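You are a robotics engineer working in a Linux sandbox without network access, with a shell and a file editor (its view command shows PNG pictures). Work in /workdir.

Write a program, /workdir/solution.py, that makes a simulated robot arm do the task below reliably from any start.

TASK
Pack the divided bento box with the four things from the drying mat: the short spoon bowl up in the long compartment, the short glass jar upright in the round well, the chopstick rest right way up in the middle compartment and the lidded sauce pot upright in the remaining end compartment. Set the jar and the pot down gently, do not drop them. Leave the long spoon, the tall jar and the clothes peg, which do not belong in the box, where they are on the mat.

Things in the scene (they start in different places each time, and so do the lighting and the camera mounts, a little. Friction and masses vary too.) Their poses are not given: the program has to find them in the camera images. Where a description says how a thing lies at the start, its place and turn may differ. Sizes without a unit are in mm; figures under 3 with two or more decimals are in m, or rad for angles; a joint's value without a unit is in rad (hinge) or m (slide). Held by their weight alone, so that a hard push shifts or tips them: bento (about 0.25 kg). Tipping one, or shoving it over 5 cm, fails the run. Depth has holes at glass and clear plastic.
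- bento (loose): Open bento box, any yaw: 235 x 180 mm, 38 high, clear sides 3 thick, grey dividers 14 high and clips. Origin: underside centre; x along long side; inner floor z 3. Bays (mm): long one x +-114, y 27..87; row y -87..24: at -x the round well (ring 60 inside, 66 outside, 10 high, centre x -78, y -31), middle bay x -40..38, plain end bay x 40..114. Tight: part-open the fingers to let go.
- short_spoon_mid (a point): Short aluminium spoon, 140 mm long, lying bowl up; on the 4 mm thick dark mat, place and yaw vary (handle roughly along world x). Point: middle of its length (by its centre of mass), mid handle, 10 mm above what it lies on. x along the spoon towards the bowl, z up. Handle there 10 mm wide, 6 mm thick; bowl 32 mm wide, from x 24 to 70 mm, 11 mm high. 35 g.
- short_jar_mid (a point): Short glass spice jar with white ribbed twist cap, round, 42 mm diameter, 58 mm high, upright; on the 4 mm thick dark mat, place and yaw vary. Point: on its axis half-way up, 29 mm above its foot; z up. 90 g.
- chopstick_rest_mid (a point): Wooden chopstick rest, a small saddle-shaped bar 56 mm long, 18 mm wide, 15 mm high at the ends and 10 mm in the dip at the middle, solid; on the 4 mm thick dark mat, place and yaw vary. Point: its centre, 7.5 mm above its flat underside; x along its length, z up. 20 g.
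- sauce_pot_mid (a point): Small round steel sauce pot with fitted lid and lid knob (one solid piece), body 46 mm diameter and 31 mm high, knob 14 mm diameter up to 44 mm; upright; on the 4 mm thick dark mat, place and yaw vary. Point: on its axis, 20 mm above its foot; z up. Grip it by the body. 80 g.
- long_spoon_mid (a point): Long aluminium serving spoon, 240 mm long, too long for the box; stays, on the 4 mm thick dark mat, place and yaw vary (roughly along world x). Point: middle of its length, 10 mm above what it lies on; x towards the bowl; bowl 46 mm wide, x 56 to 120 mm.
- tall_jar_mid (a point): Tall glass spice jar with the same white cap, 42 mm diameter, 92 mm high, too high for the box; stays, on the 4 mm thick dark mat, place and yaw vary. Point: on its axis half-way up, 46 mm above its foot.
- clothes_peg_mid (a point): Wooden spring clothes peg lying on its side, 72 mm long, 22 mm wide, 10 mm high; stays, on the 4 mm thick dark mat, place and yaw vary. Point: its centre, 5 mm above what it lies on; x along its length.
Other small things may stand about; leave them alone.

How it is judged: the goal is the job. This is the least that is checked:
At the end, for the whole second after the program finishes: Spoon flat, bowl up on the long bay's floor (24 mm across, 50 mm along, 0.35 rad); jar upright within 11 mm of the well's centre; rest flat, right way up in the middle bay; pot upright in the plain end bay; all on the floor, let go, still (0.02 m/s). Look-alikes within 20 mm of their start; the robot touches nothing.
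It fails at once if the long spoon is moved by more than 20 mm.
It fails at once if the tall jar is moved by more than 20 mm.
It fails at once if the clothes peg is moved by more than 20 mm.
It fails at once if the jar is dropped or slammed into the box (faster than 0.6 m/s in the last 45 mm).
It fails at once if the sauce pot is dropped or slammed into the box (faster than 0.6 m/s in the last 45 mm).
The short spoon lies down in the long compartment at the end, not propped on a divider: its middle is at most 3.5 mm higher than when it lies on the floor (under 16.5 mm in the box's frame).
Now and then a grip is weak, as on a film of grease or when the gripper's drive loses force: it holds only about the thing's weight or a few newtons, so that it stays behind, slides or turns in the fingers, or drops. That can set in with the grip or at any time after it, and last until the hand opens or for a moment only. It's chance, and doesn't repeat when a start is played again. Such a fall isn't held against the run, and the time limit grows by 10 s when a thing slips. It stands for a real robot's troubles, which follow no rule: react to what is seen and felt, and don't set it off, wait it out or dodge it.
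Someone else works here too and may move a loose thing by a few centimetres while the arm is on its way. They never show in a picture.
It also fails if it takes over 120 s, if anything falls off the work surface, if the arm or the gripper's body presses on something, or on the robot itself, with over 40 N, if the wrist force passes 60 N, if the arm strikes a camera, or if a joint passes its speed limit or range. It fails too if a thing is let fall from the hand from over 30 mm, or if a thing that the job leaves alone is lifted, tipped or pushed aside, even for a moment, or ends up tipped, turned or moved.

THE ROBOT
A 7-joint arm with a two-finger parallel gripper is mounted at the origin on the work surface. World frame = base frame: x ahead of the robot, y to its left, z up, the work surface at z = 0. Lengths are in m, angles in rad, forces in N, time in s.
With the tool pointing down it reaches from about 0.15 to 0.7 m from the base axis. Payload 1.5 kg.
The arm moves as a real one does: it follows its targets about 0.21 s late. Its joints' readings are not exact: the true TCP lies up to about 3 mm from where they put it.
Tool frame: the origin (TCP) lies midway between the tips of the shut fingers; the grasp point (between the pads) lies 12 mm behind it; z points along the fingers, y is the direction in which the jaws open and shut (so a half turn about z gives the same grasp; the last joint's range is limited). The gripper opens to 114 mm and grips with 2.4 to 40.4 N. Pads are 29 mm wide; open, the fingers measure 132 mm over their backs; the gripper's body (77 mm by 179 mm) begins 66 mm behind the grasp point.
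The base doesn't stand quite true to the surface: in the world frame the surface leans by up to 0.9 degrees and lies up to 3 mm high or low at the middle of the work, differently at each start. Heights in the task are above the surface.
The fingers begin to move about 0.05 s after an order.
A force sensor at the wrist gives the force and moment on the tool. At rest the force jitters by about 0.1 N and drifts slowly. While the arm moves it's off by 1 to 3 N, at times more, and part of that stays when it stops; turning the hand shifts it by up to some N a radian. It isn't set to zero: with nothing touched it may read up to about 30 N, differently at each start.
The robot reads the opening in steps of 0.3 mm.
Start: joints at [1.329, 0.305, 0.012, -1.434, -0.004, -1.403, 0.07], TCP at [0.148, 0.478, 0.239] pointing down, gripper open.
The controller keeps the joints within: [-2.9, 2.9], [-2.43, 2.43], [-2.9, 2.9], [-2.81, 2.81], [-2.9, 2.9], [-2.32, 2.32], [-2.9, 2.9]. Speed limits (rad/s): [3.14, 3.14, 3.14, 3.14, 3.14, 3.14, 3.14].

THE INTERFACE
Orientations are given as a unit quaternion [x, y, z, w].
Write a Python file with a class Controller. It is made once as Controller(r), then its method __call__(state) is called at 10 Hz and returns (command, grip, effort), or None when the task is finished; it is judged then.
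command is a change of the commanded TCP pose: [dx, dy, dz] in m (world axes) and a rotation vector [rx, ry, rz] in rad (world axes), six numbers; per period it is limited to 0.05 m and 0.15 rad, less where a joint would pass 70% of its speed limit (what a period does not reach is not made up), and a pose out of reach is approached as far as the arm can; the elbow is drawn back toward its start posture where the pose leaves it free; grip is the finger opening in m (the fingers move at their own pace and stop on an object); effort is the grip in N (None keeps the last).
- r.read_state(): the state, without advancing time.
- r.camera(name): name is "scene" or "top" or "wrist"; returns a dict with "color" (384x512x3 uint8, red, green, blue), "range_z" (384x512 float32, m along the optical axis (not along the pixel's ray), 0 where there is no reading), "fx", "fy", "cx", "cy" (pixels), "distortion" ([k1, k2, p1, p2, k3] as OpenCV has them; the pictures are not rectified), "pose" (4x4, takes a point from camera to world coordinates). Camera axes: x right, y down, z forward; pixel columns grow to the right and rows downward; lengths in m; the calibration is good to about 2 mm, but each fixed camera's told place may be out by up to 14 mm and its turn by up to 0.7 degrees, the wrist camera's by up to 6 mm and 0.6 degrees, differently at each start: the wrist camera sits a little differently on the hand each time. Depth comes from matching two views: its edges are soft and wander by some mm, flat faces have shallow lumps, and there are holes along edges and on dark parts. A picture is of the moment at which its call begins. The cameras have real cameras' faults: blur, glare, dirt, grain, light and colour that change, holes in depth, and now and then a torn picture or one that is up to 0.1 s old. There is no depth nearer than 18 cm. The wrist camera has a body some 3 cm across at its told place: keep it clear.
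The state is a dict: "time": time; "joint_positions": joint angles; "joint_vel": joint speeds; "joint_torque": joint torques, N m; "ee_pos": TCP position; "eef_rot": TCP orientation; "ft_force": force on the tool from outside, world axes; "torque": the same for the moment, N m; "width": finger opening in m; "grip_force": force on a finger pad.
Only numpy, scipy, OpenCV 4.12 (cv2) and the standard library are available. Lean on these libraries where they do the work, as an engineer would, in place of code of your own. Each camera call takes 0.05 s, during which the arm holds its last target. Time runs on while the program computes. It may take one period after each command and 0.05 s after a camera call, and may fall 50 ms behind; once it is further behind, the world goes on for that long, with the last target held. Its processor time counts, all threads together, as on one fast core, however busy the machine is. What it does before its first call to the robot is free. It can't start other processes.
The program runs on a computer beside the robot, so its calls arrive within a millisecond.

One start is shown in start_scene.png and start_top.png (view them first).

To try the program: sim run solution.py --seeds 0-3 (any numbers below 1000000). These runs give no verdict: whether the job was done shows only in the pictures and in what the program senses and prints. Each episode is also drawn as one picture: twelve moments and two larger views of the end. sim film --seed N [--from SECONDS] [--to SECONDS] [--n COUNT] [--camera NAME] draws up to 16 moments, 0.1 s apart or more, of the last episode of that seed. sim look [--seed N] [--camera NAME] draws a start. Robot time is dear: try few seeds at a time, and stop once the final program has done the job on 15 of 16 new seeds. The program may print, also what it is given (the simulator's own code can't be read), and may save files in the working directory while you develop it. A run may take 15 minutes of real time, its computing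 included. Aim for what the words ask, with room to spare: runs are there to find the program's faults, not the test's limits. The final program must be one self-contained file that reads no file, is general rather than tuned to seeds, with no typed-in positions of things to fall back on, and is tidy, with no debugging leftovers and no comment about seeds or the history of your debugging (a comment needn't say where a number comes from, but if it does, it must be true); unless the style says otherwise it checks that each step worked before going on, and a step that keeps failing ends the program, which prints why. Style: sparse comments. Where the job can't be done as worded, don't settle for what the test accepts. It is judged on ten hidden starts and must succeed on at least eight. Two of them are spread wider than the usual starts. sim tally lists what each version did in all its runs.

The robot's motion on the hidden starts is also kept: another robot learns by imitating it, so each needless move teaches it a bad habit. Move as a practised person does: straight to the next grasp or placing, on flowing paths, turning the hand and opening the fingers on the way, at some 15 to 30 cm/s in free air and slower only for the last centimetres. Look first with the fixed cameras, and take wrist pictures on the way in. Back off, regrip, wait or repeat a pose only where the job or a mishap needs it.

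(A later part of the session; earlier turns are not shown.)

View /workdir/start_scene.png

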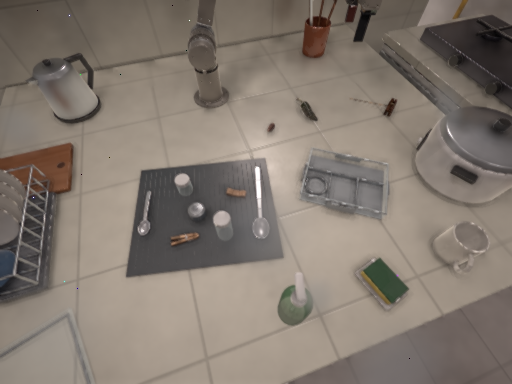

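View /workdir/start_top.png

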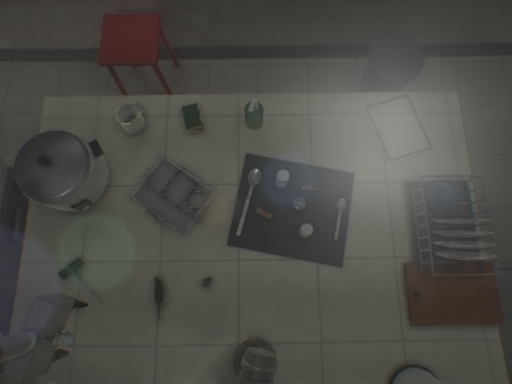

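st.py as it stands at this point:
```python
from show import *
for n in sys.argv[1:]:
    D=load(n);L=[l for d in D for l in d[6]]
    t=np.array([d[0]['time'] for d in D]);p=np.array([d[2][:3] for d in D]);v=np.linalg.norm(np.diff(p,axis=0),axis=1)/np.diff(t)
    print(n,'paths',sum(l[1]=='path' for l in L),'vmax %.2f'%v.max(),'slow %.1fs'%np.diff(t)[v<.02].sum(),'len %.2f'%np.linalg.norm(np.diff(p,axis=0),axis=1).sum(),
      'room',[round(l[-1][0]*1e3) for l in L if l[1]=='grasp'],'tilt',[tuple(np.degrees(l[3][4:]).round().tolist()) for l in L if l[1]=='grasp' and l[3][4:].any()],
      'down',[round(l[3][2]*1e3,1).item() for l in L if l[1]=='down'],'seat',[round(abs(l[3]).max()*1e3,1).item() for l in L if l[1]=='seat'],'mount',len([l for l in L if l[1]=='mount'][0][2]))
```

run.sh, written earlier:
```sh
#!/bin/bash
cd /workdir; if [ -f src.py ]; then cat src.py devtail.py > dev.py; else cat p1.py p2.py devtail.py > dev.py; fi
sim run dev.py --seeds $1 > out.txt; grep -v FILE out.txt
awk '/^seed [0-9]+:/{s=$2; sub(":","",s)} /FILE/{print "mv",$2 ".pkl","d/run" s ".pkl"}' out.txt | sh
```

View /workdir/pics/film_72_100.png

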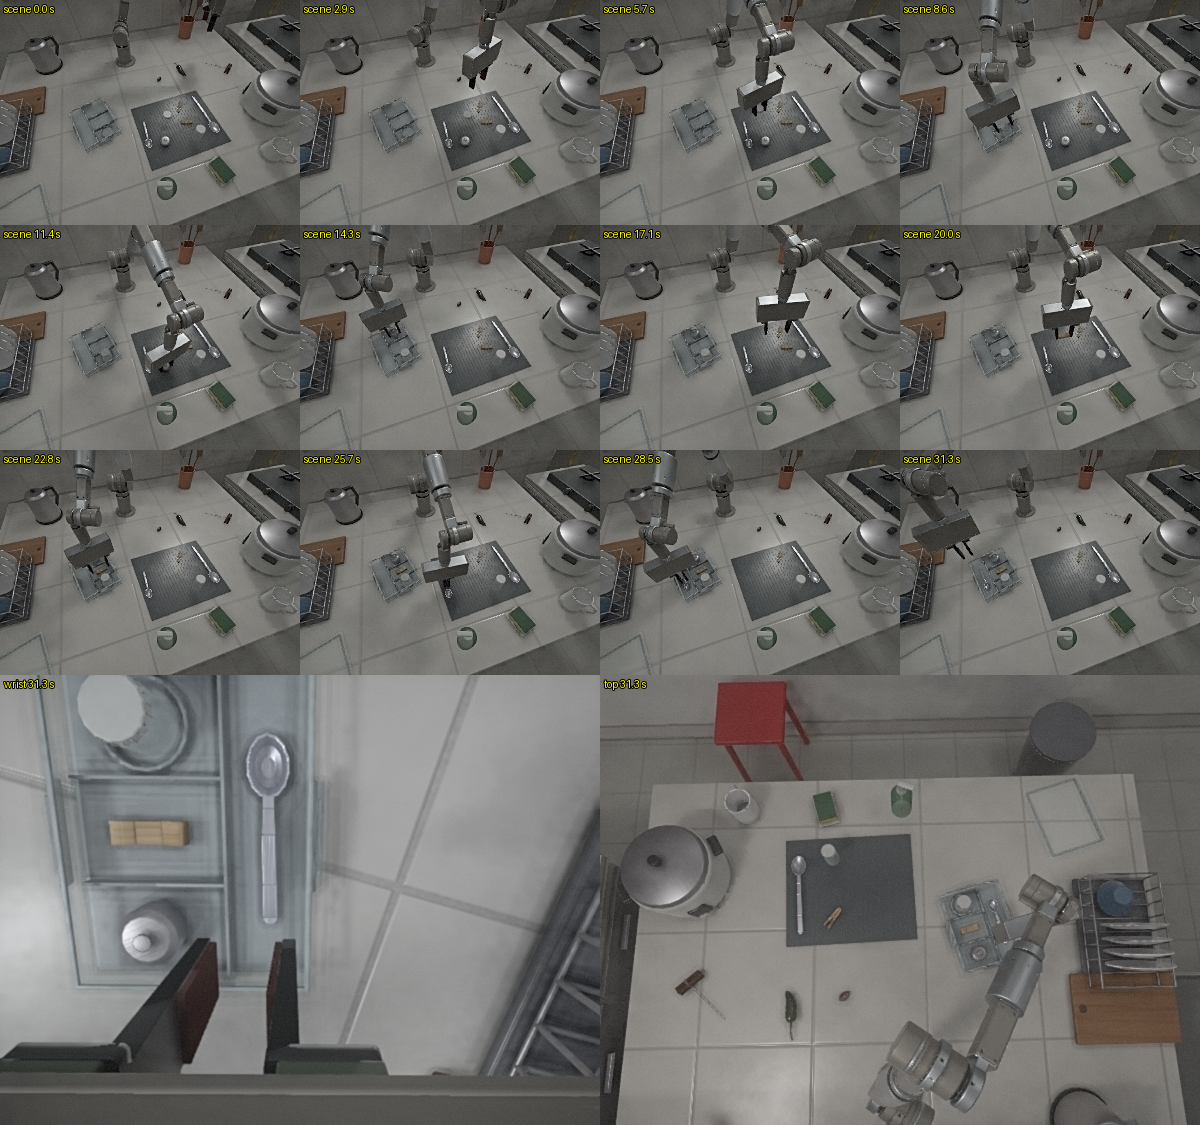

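```bash
cd /workdir && sim run solution.py --seeds 101-105
cat > mont.py <<'E'
import sys,glob,cv2,numpy as np,os
ims=[]
for s in sys.argv[1:]:
    f=max(glob.glob(f'pics/film_*_{s}.png'),key=os.path.getmtime); im=cv2.imread(f)[675:]
    im=cv2.resize(im,None,fx=.75,fy=.75,interpolation=cv2.INTER_AREA); cv2.putText(im,s,(5,40),0,.9,(0,0,255),2); ims.append(im)
if len(ims)%2: ims.append(ims[0]*0)
cv2.imwrite('pics/mont.png',np.vstack([np.hstack(ims[i:i+2]) for i in range(0,len(ims),2)]))
E
python3 mont.py 101 102 103 104 105
```

```text
seed 101: ran (33.11 s, 0.21 s of it while the program computed)
  peaks (forces smoothed over 0.04 s; joint_speed as a share of its limit): {'wrist_N': 8.13, 'joint_speed': 0.29}
  printed:
    All four things are packed.
seed 102: ran (39.36 s, 0.31 s of it while the program computed)
  peaks (forces smoothed over 0.04 s; joint_speed as a share of its limit): {'wrist_N': 8.17, 'joint_speed': 0.48}; upsets: ['bento was moved 26 mm at 5.6 s']
  printed:
    All four things are packed.
seed 103: ran (42.8 s, 0.2 s of it while the program computed)
  peaks (forces smoothed over 0.04 s; joint_speed as a share of its limit): {'wrist_N': 5.69, 'joint_speed': 0.34}; upsets: ['bento was moved 18 mm at 8.3 s']
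  printed:
    All four things are packed.
seed 104: ran (32.91 s, 0.16 s of it while the program computed)
  peaks (forces smoothed over 0.04 s; joint_speed as a share of its limit): {'wrist_N': 6.78, 'joint_speed': 0.35}
  printed:
    All four things are packed.
seed 105: ran (36.43 s, 0.23 s of it while the program computed)
  peaks (forces smoothed over 0.04 s; joint_speed as a share of its limit): {'wrist_N': 3.1, 'joint_speed': 0.22}; upsets: ['bento was moved 29 mm at 6.3 s']
  printed:
    All four things are packed.
seed 101 drawn, picture: /workdir/pics/film_77_101.png
seed 102 drawn, picture: /workdir/pics/film_77_102.png
seed 103 drawn, picture: /workdir/pics/film_77_103.png
seed 104 drawn, picture: /workdir/pics/film_77_104.png
seed 105 drawn, picture: /workdir/pics/film_77_105.png
5 run
```

View /workdir/pics/mont.png

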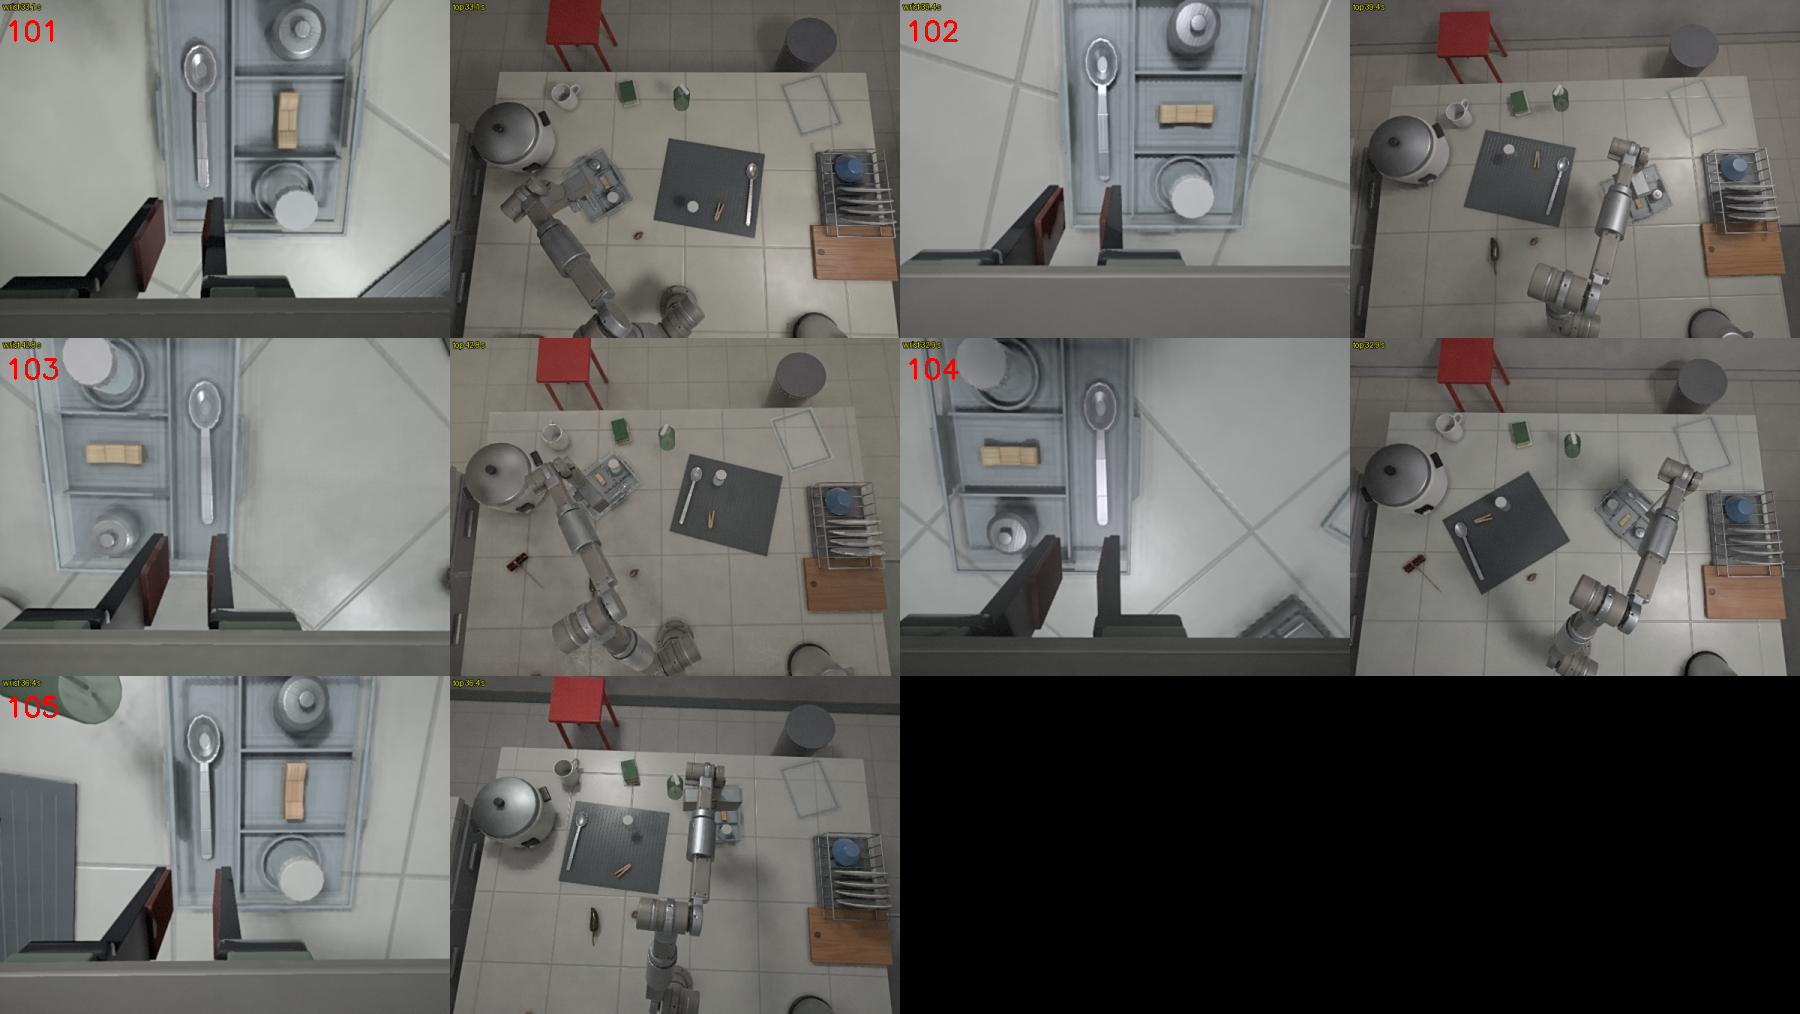

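```bash
cd /workdir && sim run solution.py --seeds 106-110 | grep -v drawn; python3 mont.py 106 107 108 109 110
```

View /workdir/pics/mont.png

```text
seed 106: ran (35.52 s, 0.12 s of it while the program computed)
  peaks (forces smoothed over 0.04 s; joint_speed as a share of its limit): {'wrist_N': 5.93, 'joint_speed': 0.33}
  printed:
    All four things are packed.
seed 107: ran (37.92 s, 0.17 s of it while the program computed)
  peaks (forces smoothed over 0.04 s; joint_speed as a share of its limit): {'wrist_N': 5.88, 'joint_speed': 0.46}
  printed:
    The spoon: the grip gave way, taking hold again.
    The spoon: the grip gave way, taking hold again.
    All four things are packed.
seed 108: ran (33.57 s, 0.17 s of it while the program computed)
  peaks (forces smoothed over 0.04 s; joint_speed as a share of its limit): {'wrist_N': 5.85, 'joint_speed': 0.53}; upsets: ['bento was moved 27 mm at 5.6 s']
  printed:
    All four things are packed.
seed 109: ran (38.04 s, 0.19 s of it while the program computed)
  peaks (forces smoothed over 0.04 s; joint_speed as a share of its limit): {'wrist_N': 6.92, 'joint_speed': 0.31}
  printed:
    All four things are packed.
seed 110: ran (37.28 s, 0.23 s of it while the program computed)
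  peaks (forces smoothed over 0.04 s; joint_speed as a share of its limit): {'wrist_N': 5.31, 'joint_speed': 0.25}
  printed:
    All four things are packed.
5 run
```

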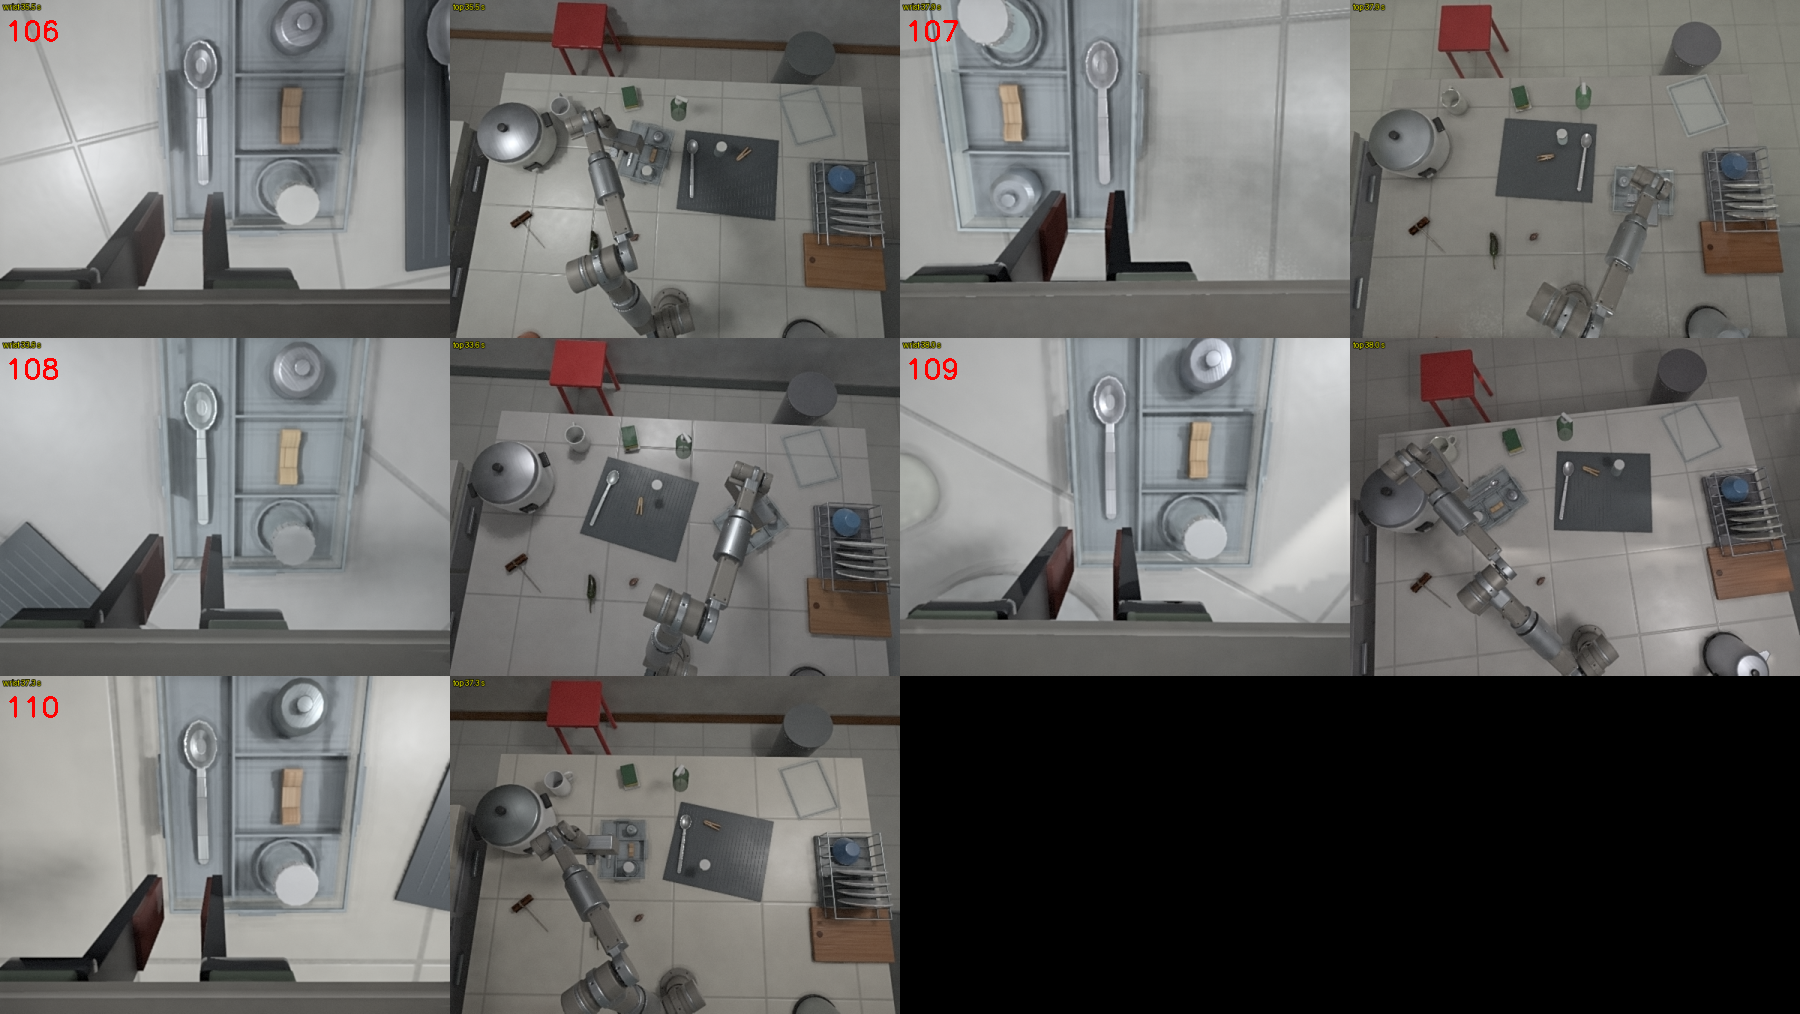

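```bash
cd /workdir && sim film --seed 107 --from 28 --to 34 --n 16 --camera wrist; cat t1.py gf.py; ls d | head -80
```

```text
picture: /workdir/pics/part_2_107.png
import pickle,cv2,numpy as np,time,glob,sys,importlib
S=importlib.import_module(sys.argv[1])
ims=[]
for f in [f'd/s{i}.pkl' for i in range(10)]+sorted(glob.glob('d/m*.pkl')):
    d=pickle.load(open(f,'rb'))
    t=time.process_time()
    views=[S.View(d[n] if isinstance(d[n],list) else [d[n]]) for n in('top','scene')]
    try: th=S.survey(views)
    except S.Failure as e: print(f,e);continue
    if isinstance(th,tuple): th=th[0]
    print(f,round(time.process_time()-t,2),len(S.clutter(views,th)),getattr(S,'DBG',[0])[-1])
    g=S.Grid([.55,0],[.3,.55],.002)
    im=np.uint8(np.mean([v.sample(v.color,g,.012,0) for v in views],0))[...,::-1].copy()
    for (k,v),c in zip(th.items(),[(0,255,0),(0,0,255),(0,255,0),(255,0,0),(0,0,255),(0,255,0),(0,255,0),(0,0,255)]):
        P=v.world(S.BOX_POINTS if k=='box' else S.SHAPES[k].points)
        for p in (P[:,:2]-g.corner)/g.cell: cv2.circle(im,(int(p[0]+.5),int(p[1]+.5)),0,c,-1)
    ims.append(np.ascontiguousarray(im.transpose(1,0,2)[::-1,::-1]))
while len(ims)%18: ims.append(ims[0]*0)
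for k in range(len(ims)//18): cv2.imwrite(f'pics/sv{k}.png',np.vstack([np.hstack(ims[i:i+3]) for i in range(k*18,k*18+18,3)]))
from show import *
for n in sys.argv[1:]:
    o=[];last=None
    for d in load(n):
        s=d[0]
        if d[4]==0 and s['grip_force']>0:
            k=(round(s['grip_force']*2)/2,round(s['width']*1000))
            if k!=last: o.append('%.1fs z%d:%.1fN/%.1f'%(s['time'],s['ee_pos'][2]*1000,s['grip_force'],s['width']*1000))
            last=k
    print(n,*o,sep='  ')
m10.pkl
m11.pkl
m12.pkl
m13.pkl
m14.pkl
m15.pkl
m16.pkl
m17.pkl
m18.pkl
m19.pkl
m20.pkl
m21.pkl
m22.pkl
m23.pkl
m24.pkl
m25.pkl
m26.pkl
m27.pkl
m28.pkl
m29.pkl
m30.pkl
m31.pkl
m32.pkl
m33.pkl
run0.pkl
run1.pkl
run10.pkl
run11.pkl
run12.pkl
run13.pkl
run14.pkl
run15.pkl
run16.pkl
run2.pkl
run20.pkl
run21.pkl
run22.pkl
run23.pkl
run24.pkl
run25.pkl
run26.pkl
run27.pkl
run3.pkl
run4.pkl
run5.pkl
run6.pkl
run7.pkl
s0.pkl
s1.pkl
s2.pkl
s3.pkl
s4.pkl
s5.pkl
s6.pkl
s7.pkl
s8.pkl
s9.pkl
tour.pkl
```

View /workdir/pics/part_2_107.png

```bash
cd /workdir && python3 gf.py 20 21 22 23 24 25 26 27 0 1 2 3 4 5 6 7
cat > t9.py <<'E'
import pickle,numpy as np,glob,solution as S
for f in [f'd/s{i}.pkl' for i in range(10)]+sorted(glob.glob('d/m*.pkl')):
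    d=pickle.load(open(f,'rb'))
    views=[S.View(d[n] if isinstance(d[n],list) else [d[n]]) for n in('top','scene')]
    th=S.survey(views); cl=S.clutter(views,th); b=th['box']
    xy=b.xy+S.turned(S.BAYS['spoon'],b.yaw); o=[]
    for h in (0,np.pi):
        p=np.r_[xy-S.turned([.05,0],b.yaw+h),.153,b.yaw+h,0,0]; q=np.r_[xy,.008,b.yaw+h,0,0]
        o.append((S.clearance(np.linspace(np.r_[xy,.05,q[3:]],p,8),.03,cl).min()*1e3,S.clearance(q,.03,cl)[0]*1e3))
    print(f,np.round(o).ravel())
E
python3 t9.py
```

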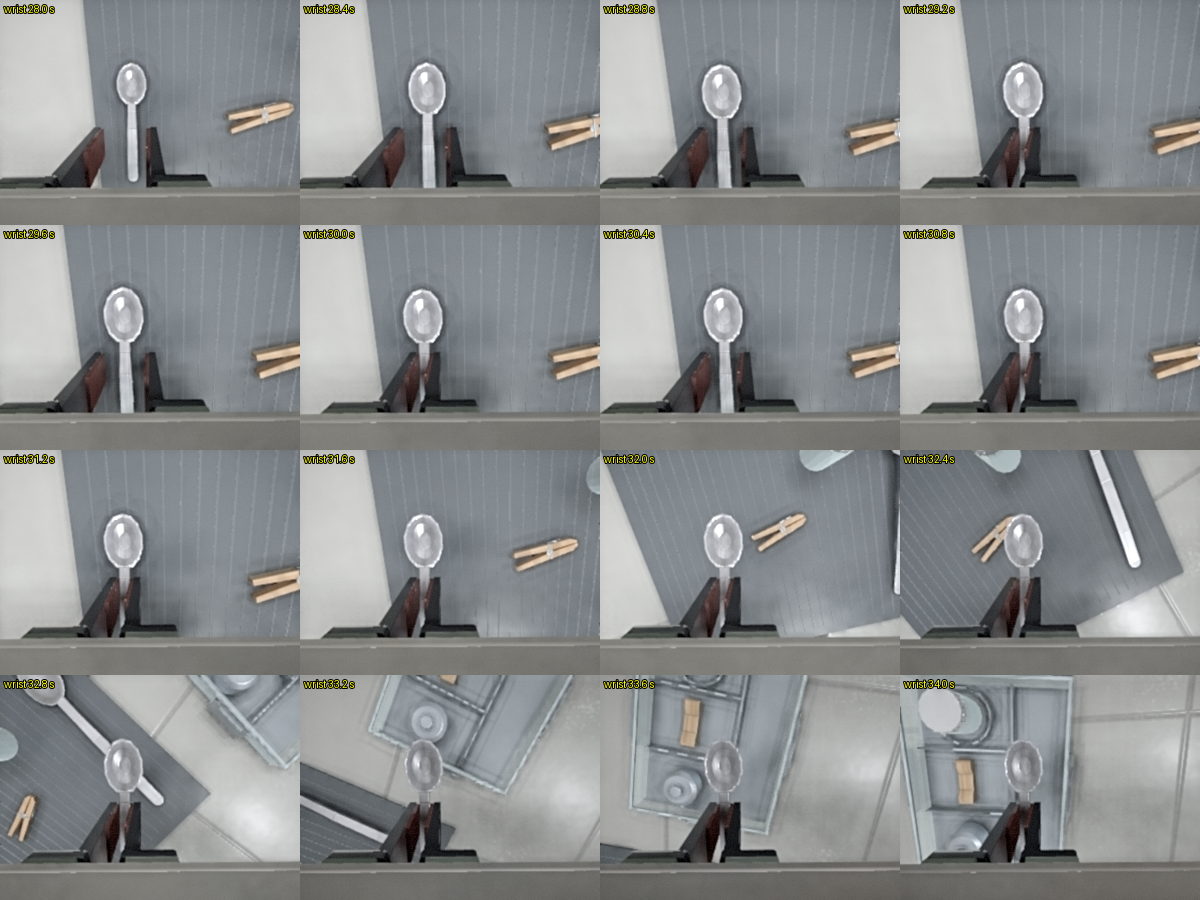

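```text
20  5.8s z35:15.0N/41.8  13.0s z18:15.0N/45.7  21.0s z10:15.0N/17.8  28.4s z9:15.0N/9.9
21  4.9s z34:15.0N/41.8  12.2s z20:15.0N/45.7  20.7s z10:15.0N/17.8  27.9s z11:15.0N/9.9
22  6.1s z30:15.0N/41.8  14.1s z17:15.0N/45.7  23.4s z10:15.0N/55.9  30.0s z9:15.0N/9.9
23  4.5s z36:15.0N/41.8  12.2s z19:15.0N/45.7  20.7s z10:15.0N/17.8  28.1s z13:15.0N/9.9
24  5.2s z29:0.7N/46.7  5.3s z29:15.0N/41.8  13.2s z13:15.0N/45.7  23.2s z7:15.0N/55.9  31.1s z4:15.0N/9.9
25  4.9s z33:15.0N/41.8  12.5s z19:15.0N/45.7  20.8s z10:15.0N/17.8  29.1s z10:15.0N/9.9  30.2s z110:4.8N/9.9  30.3s z114:15.0N/9.5
26  4.6s z30:15.0N/41.8  13.1s z14:15.0N/45.7  21.6s z6:15.0N/55.9  30.6s z6:15.0N/9.9
27  6.0s z35:15.0N/41.8  16.3s z19:15.0N/45.7  25.6s z10:15.0N/17.8  33.0s z13:15.0N/9.5
0  3.5s z37:15.0N/41.8  12.8s z21:15.0N/45.7  21.7s z11:15.0N/17.8  29.7s z10:15.0N/9.9
1  5.4s z30:15.0N/41.8  12.3s z15:15.0N/45.7  20.2s z10:15.0N/55.6  29.4s z5:15.0N/9.9
2  4.8s z37:15.0N/41.8  7.0s z95:9.1N/41.8  7.1s z90:15.0N/41.8  11.7s z20:15.0N/45.7  19.2s z13:15.0N/17.4  19.4s z13:1.5N/18.1  19.5s z13:0.5N/18.1  23.5s z13:15.0N/17.4  31.6s z14:15.0N/9.5
3  5.7s z30:15.0N/41.8  13.6s z14:15.0N/45.7  22.1s z10:15.0N/55.6  22.3s z10:14.1N/55.6  29.6s z9:0.1N/14.5  29.6s z8:15.0N/9.9
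4  4.2s z38:15.0N/41.8  11.4s z22:15.0N/45.7  19.7s z11:15.0N/17.8  26.8s z13:15.0N/9.9
5  6.1s z32:15.0N/41.8  13.9s z17:15.0N/45.7  20.8s z7:15.0N/55.6  21.3s z24:11.4N/55.9  21.4s z42:10.4N/55.9  29.5s z4:15.0N/9.9
6  4.6s z35:15.0N/41.8  12.0s z21:15.0N/45.7  21.0s z12:15.0N/17.8  28.7s z11:15.0N/9.9
7  5.0s z35:15.0N/41.8  5.2s z34:3.0N/41.8  5.3s z37:2.6N/41.8  9.0s z36:15.0N/41.8  16.9s z19:15.0N/45.7  17.8s z105:9.1N/45.7  17.9s z112:15.1N/45.4  24.9s z8:15.0N/17.8  32.4s z12:15.0N/9.9
d/s0.pkl [50. 50. 50. 50.]
d/s1.pkl [50. 50. 50. 50.]
d/s2.pkl [50. 50. 50. 50.]
d/s3.pkl [50. 50. 50. 50.]
d/s4.pkl [50. 50. 50. 50.]
d/s5.pkl [50. 50. 50. 50.]
d/s6.pkl [50. 50. 50. 50.]
d/s7.pkl [50. 50. 50. 50.]
d/s8.pkl [50. 50. 50. 50.]
d/s9.pkl [50. 50. 50. 50.]
d/m10.pkl [50. 50. 50. 50.]
d/m11.pkl [50. 50. 50. 50.]
d/m12.pkl [50. 50. 50. 50.]
d/m13.pkl [50. 50. 50. 50.]
d/m14.pkl [50. 50. 50. 50.]
d/m15.pkl [50. 50. 50. 50.]
d/m16.pkl [50. 50. 50. 50.]
d/m17.pkl [50. 50. 50. 50.]
d/m18.pkl [50. 50. 50. 50.]
d/m19.pkl [50. 50. 50. 50.]
d/m20.pkl [50. 50. 50. 50.]
d/m21.pkl [50. 50. 50. 50.]
d/m22.pkl [50. 50. 50. 50.]
d/m23.pkl [50. 50. 50. 50.]
d/m24.pkl [50. 50. 50. 50.]
d/m25.pkl [50. 50. 50. 50.]
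d/m26.pkl [50. 50. 50. 50.]
d/m27.pkl [50. 50. 50. 50.]
d/m28.pkl [50. 50. 50. 50.]
d/m29.pkl [50. 50. 50. 50.]
d/m30.pkl [50. 50. 50. 50.]
d/m31.pkl [50. 50. 50. 50.]
d/m32.pkl [50. 50. 50. 50.]
d/m33.pkl [50. 50. 50. 50.]
```

```bash
cd /workdir && ./run.sh 107 | grep -v drawn; python3 gf.py 107; python3 st.py 107
```

```text
seed 107: ran (36.39 s, 0.39 s of it while the program computed)
  peaks (forces smoothed over 0.04 s; joint_speed as a share of its limit): {'wrist_N': 6.34, 'joint_speed': 0.46}
  printed:
    All four things are packed.
1 run
107  4.8s z31:15.0N/41.8  12.9s z15:15.0N/45.7  20.6s z6:15.0N/17.8  29.2s z5:15.0N/9.9
107 paths 8 vmax 0.31 slow 6.2s len 5.40 room [39, 37, 20, 50] tilt [] down [-0.1, -0.2, -0.5, -0.5] seat [1.5, 2.7, 1.4, 0.9] mount 2
```

```bash
cd /workdir && sim run solution.py --seeds 111-115 | grep -v drawn; python3 mont.py 111 112 113 114 115
```

View /workdir/pics/mont.png

```text
seed 111: ran (41.05 s, 0.2 s of it while the program computed)
  peaks (forces smoothed over 0.04 s; joint_speed as a share of its limit): {'wrist_N': 5.4, 'joint_speed': 0.4}
  printed:
    All four things are packed.
seed 112: ran (36.3 s, 0.2 s of it while the program computed)
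  peaks (forces smoothed over 0.04 s; joint_speed as a share of its limit): {'wrist_N': 5.42, 'joint_speed': 0.26}
  printed:
    All four things are packed.
seed 113: ran (37.53 s, 0.23 s of it while the program computed)
  peaks (forces smoothed over 0.04 s; joint_speed as a share of its limit): {'wrist_N': 6.5, 'joint_speed': 0.31}
  printed:
    All four things are packed.
seed 114: ran (34.03 s, 0.23 s of it while the program computed)
  peaks (forces smoothed over 0.04 s; joint_speed as a share of its limit): {'wrist_N': 5.29, 'joint_speed': 0.27}
  printed:
    All four things are packed.
seed 115: ran (39.13 s, 0.23 s of it while the program computed)
  peaks (forces smoothed over 0.04 s; joint_speed as a share of its limit): {'wrist_N': 4.35, 'joint_speed': 0.36}
  printed:
    All four things are packed.
5 run
```

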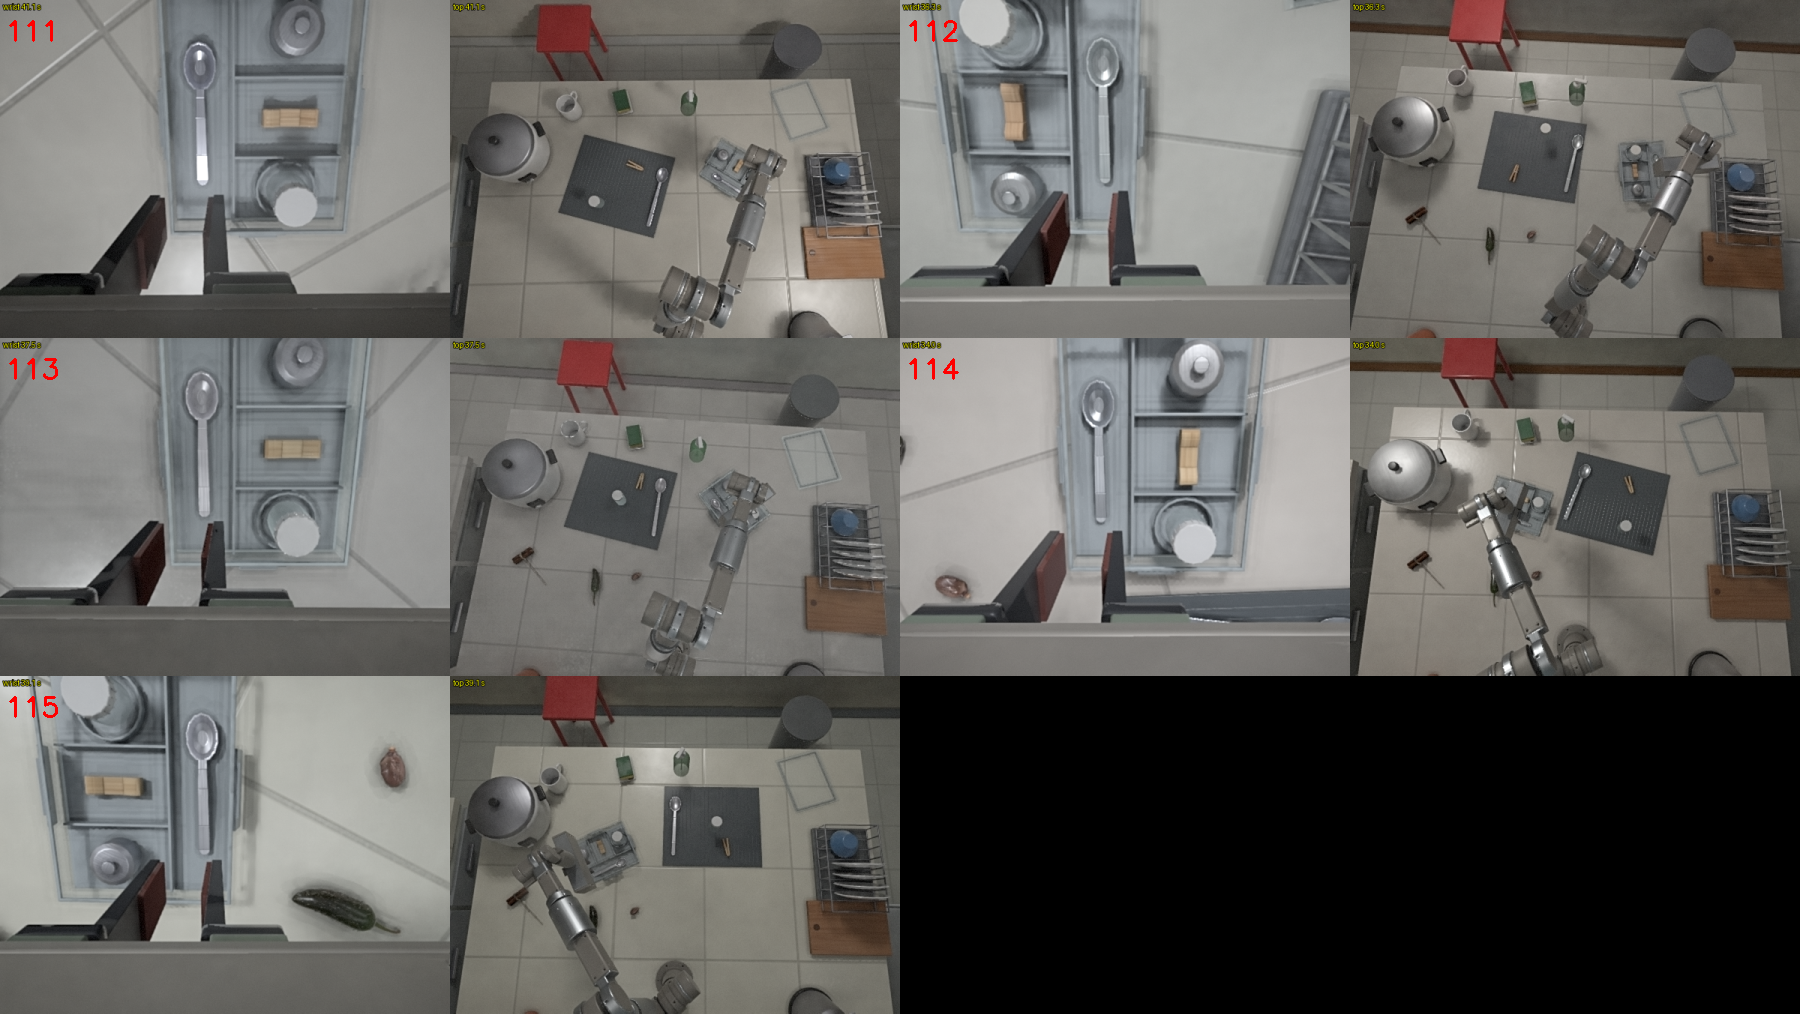

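```bash
cd /workdir && sim tally | tail -4; grep -niE "LOG\(|DBG|seed|debug|open\(|pickle|TODO" solution.py; grep -n "print(" solution.py; wc -l solution.py
```

```text
version 12, dev.py: 8 runs, on seeds 20-27; peak wrist force 8 N, highest fall 0 mm, largest shift of a thing to be left alone 0 mm
version 13, dev.py: 8 runs, on seeds 20-27; peak wrist force 9 N, highest fall 0 mm, largest shift of a thing to be left alone 0 mm
version 14, solution.py as it stands: 16 runs, on seeds 100-115; peak wrist force 8 N, highest fall 0 mm, largest shift of a thing to be left alone 0 mm
version 15, dev.py: 1 runs, on seeds 107; peak wrist force 6 N, highest fall 0 mm, largest shift of a thing to be left alone 0 mm
320:    return np.log(np.float32(view.sample(view.color, grid, height, 128)) + 12)
480:    contrast = np.log(shade(told + shifts + 2.5 * normal) / shade(told + shifts - 2.5 * normal))
860:            print(f"Stopped: {why}.")
875:                print(f"The {name}: {why}.")
882:        print("All four things are packed.")
1149:                print(f"The {name}: the grip gave way, taking hold again.")
1281 solution.py
```

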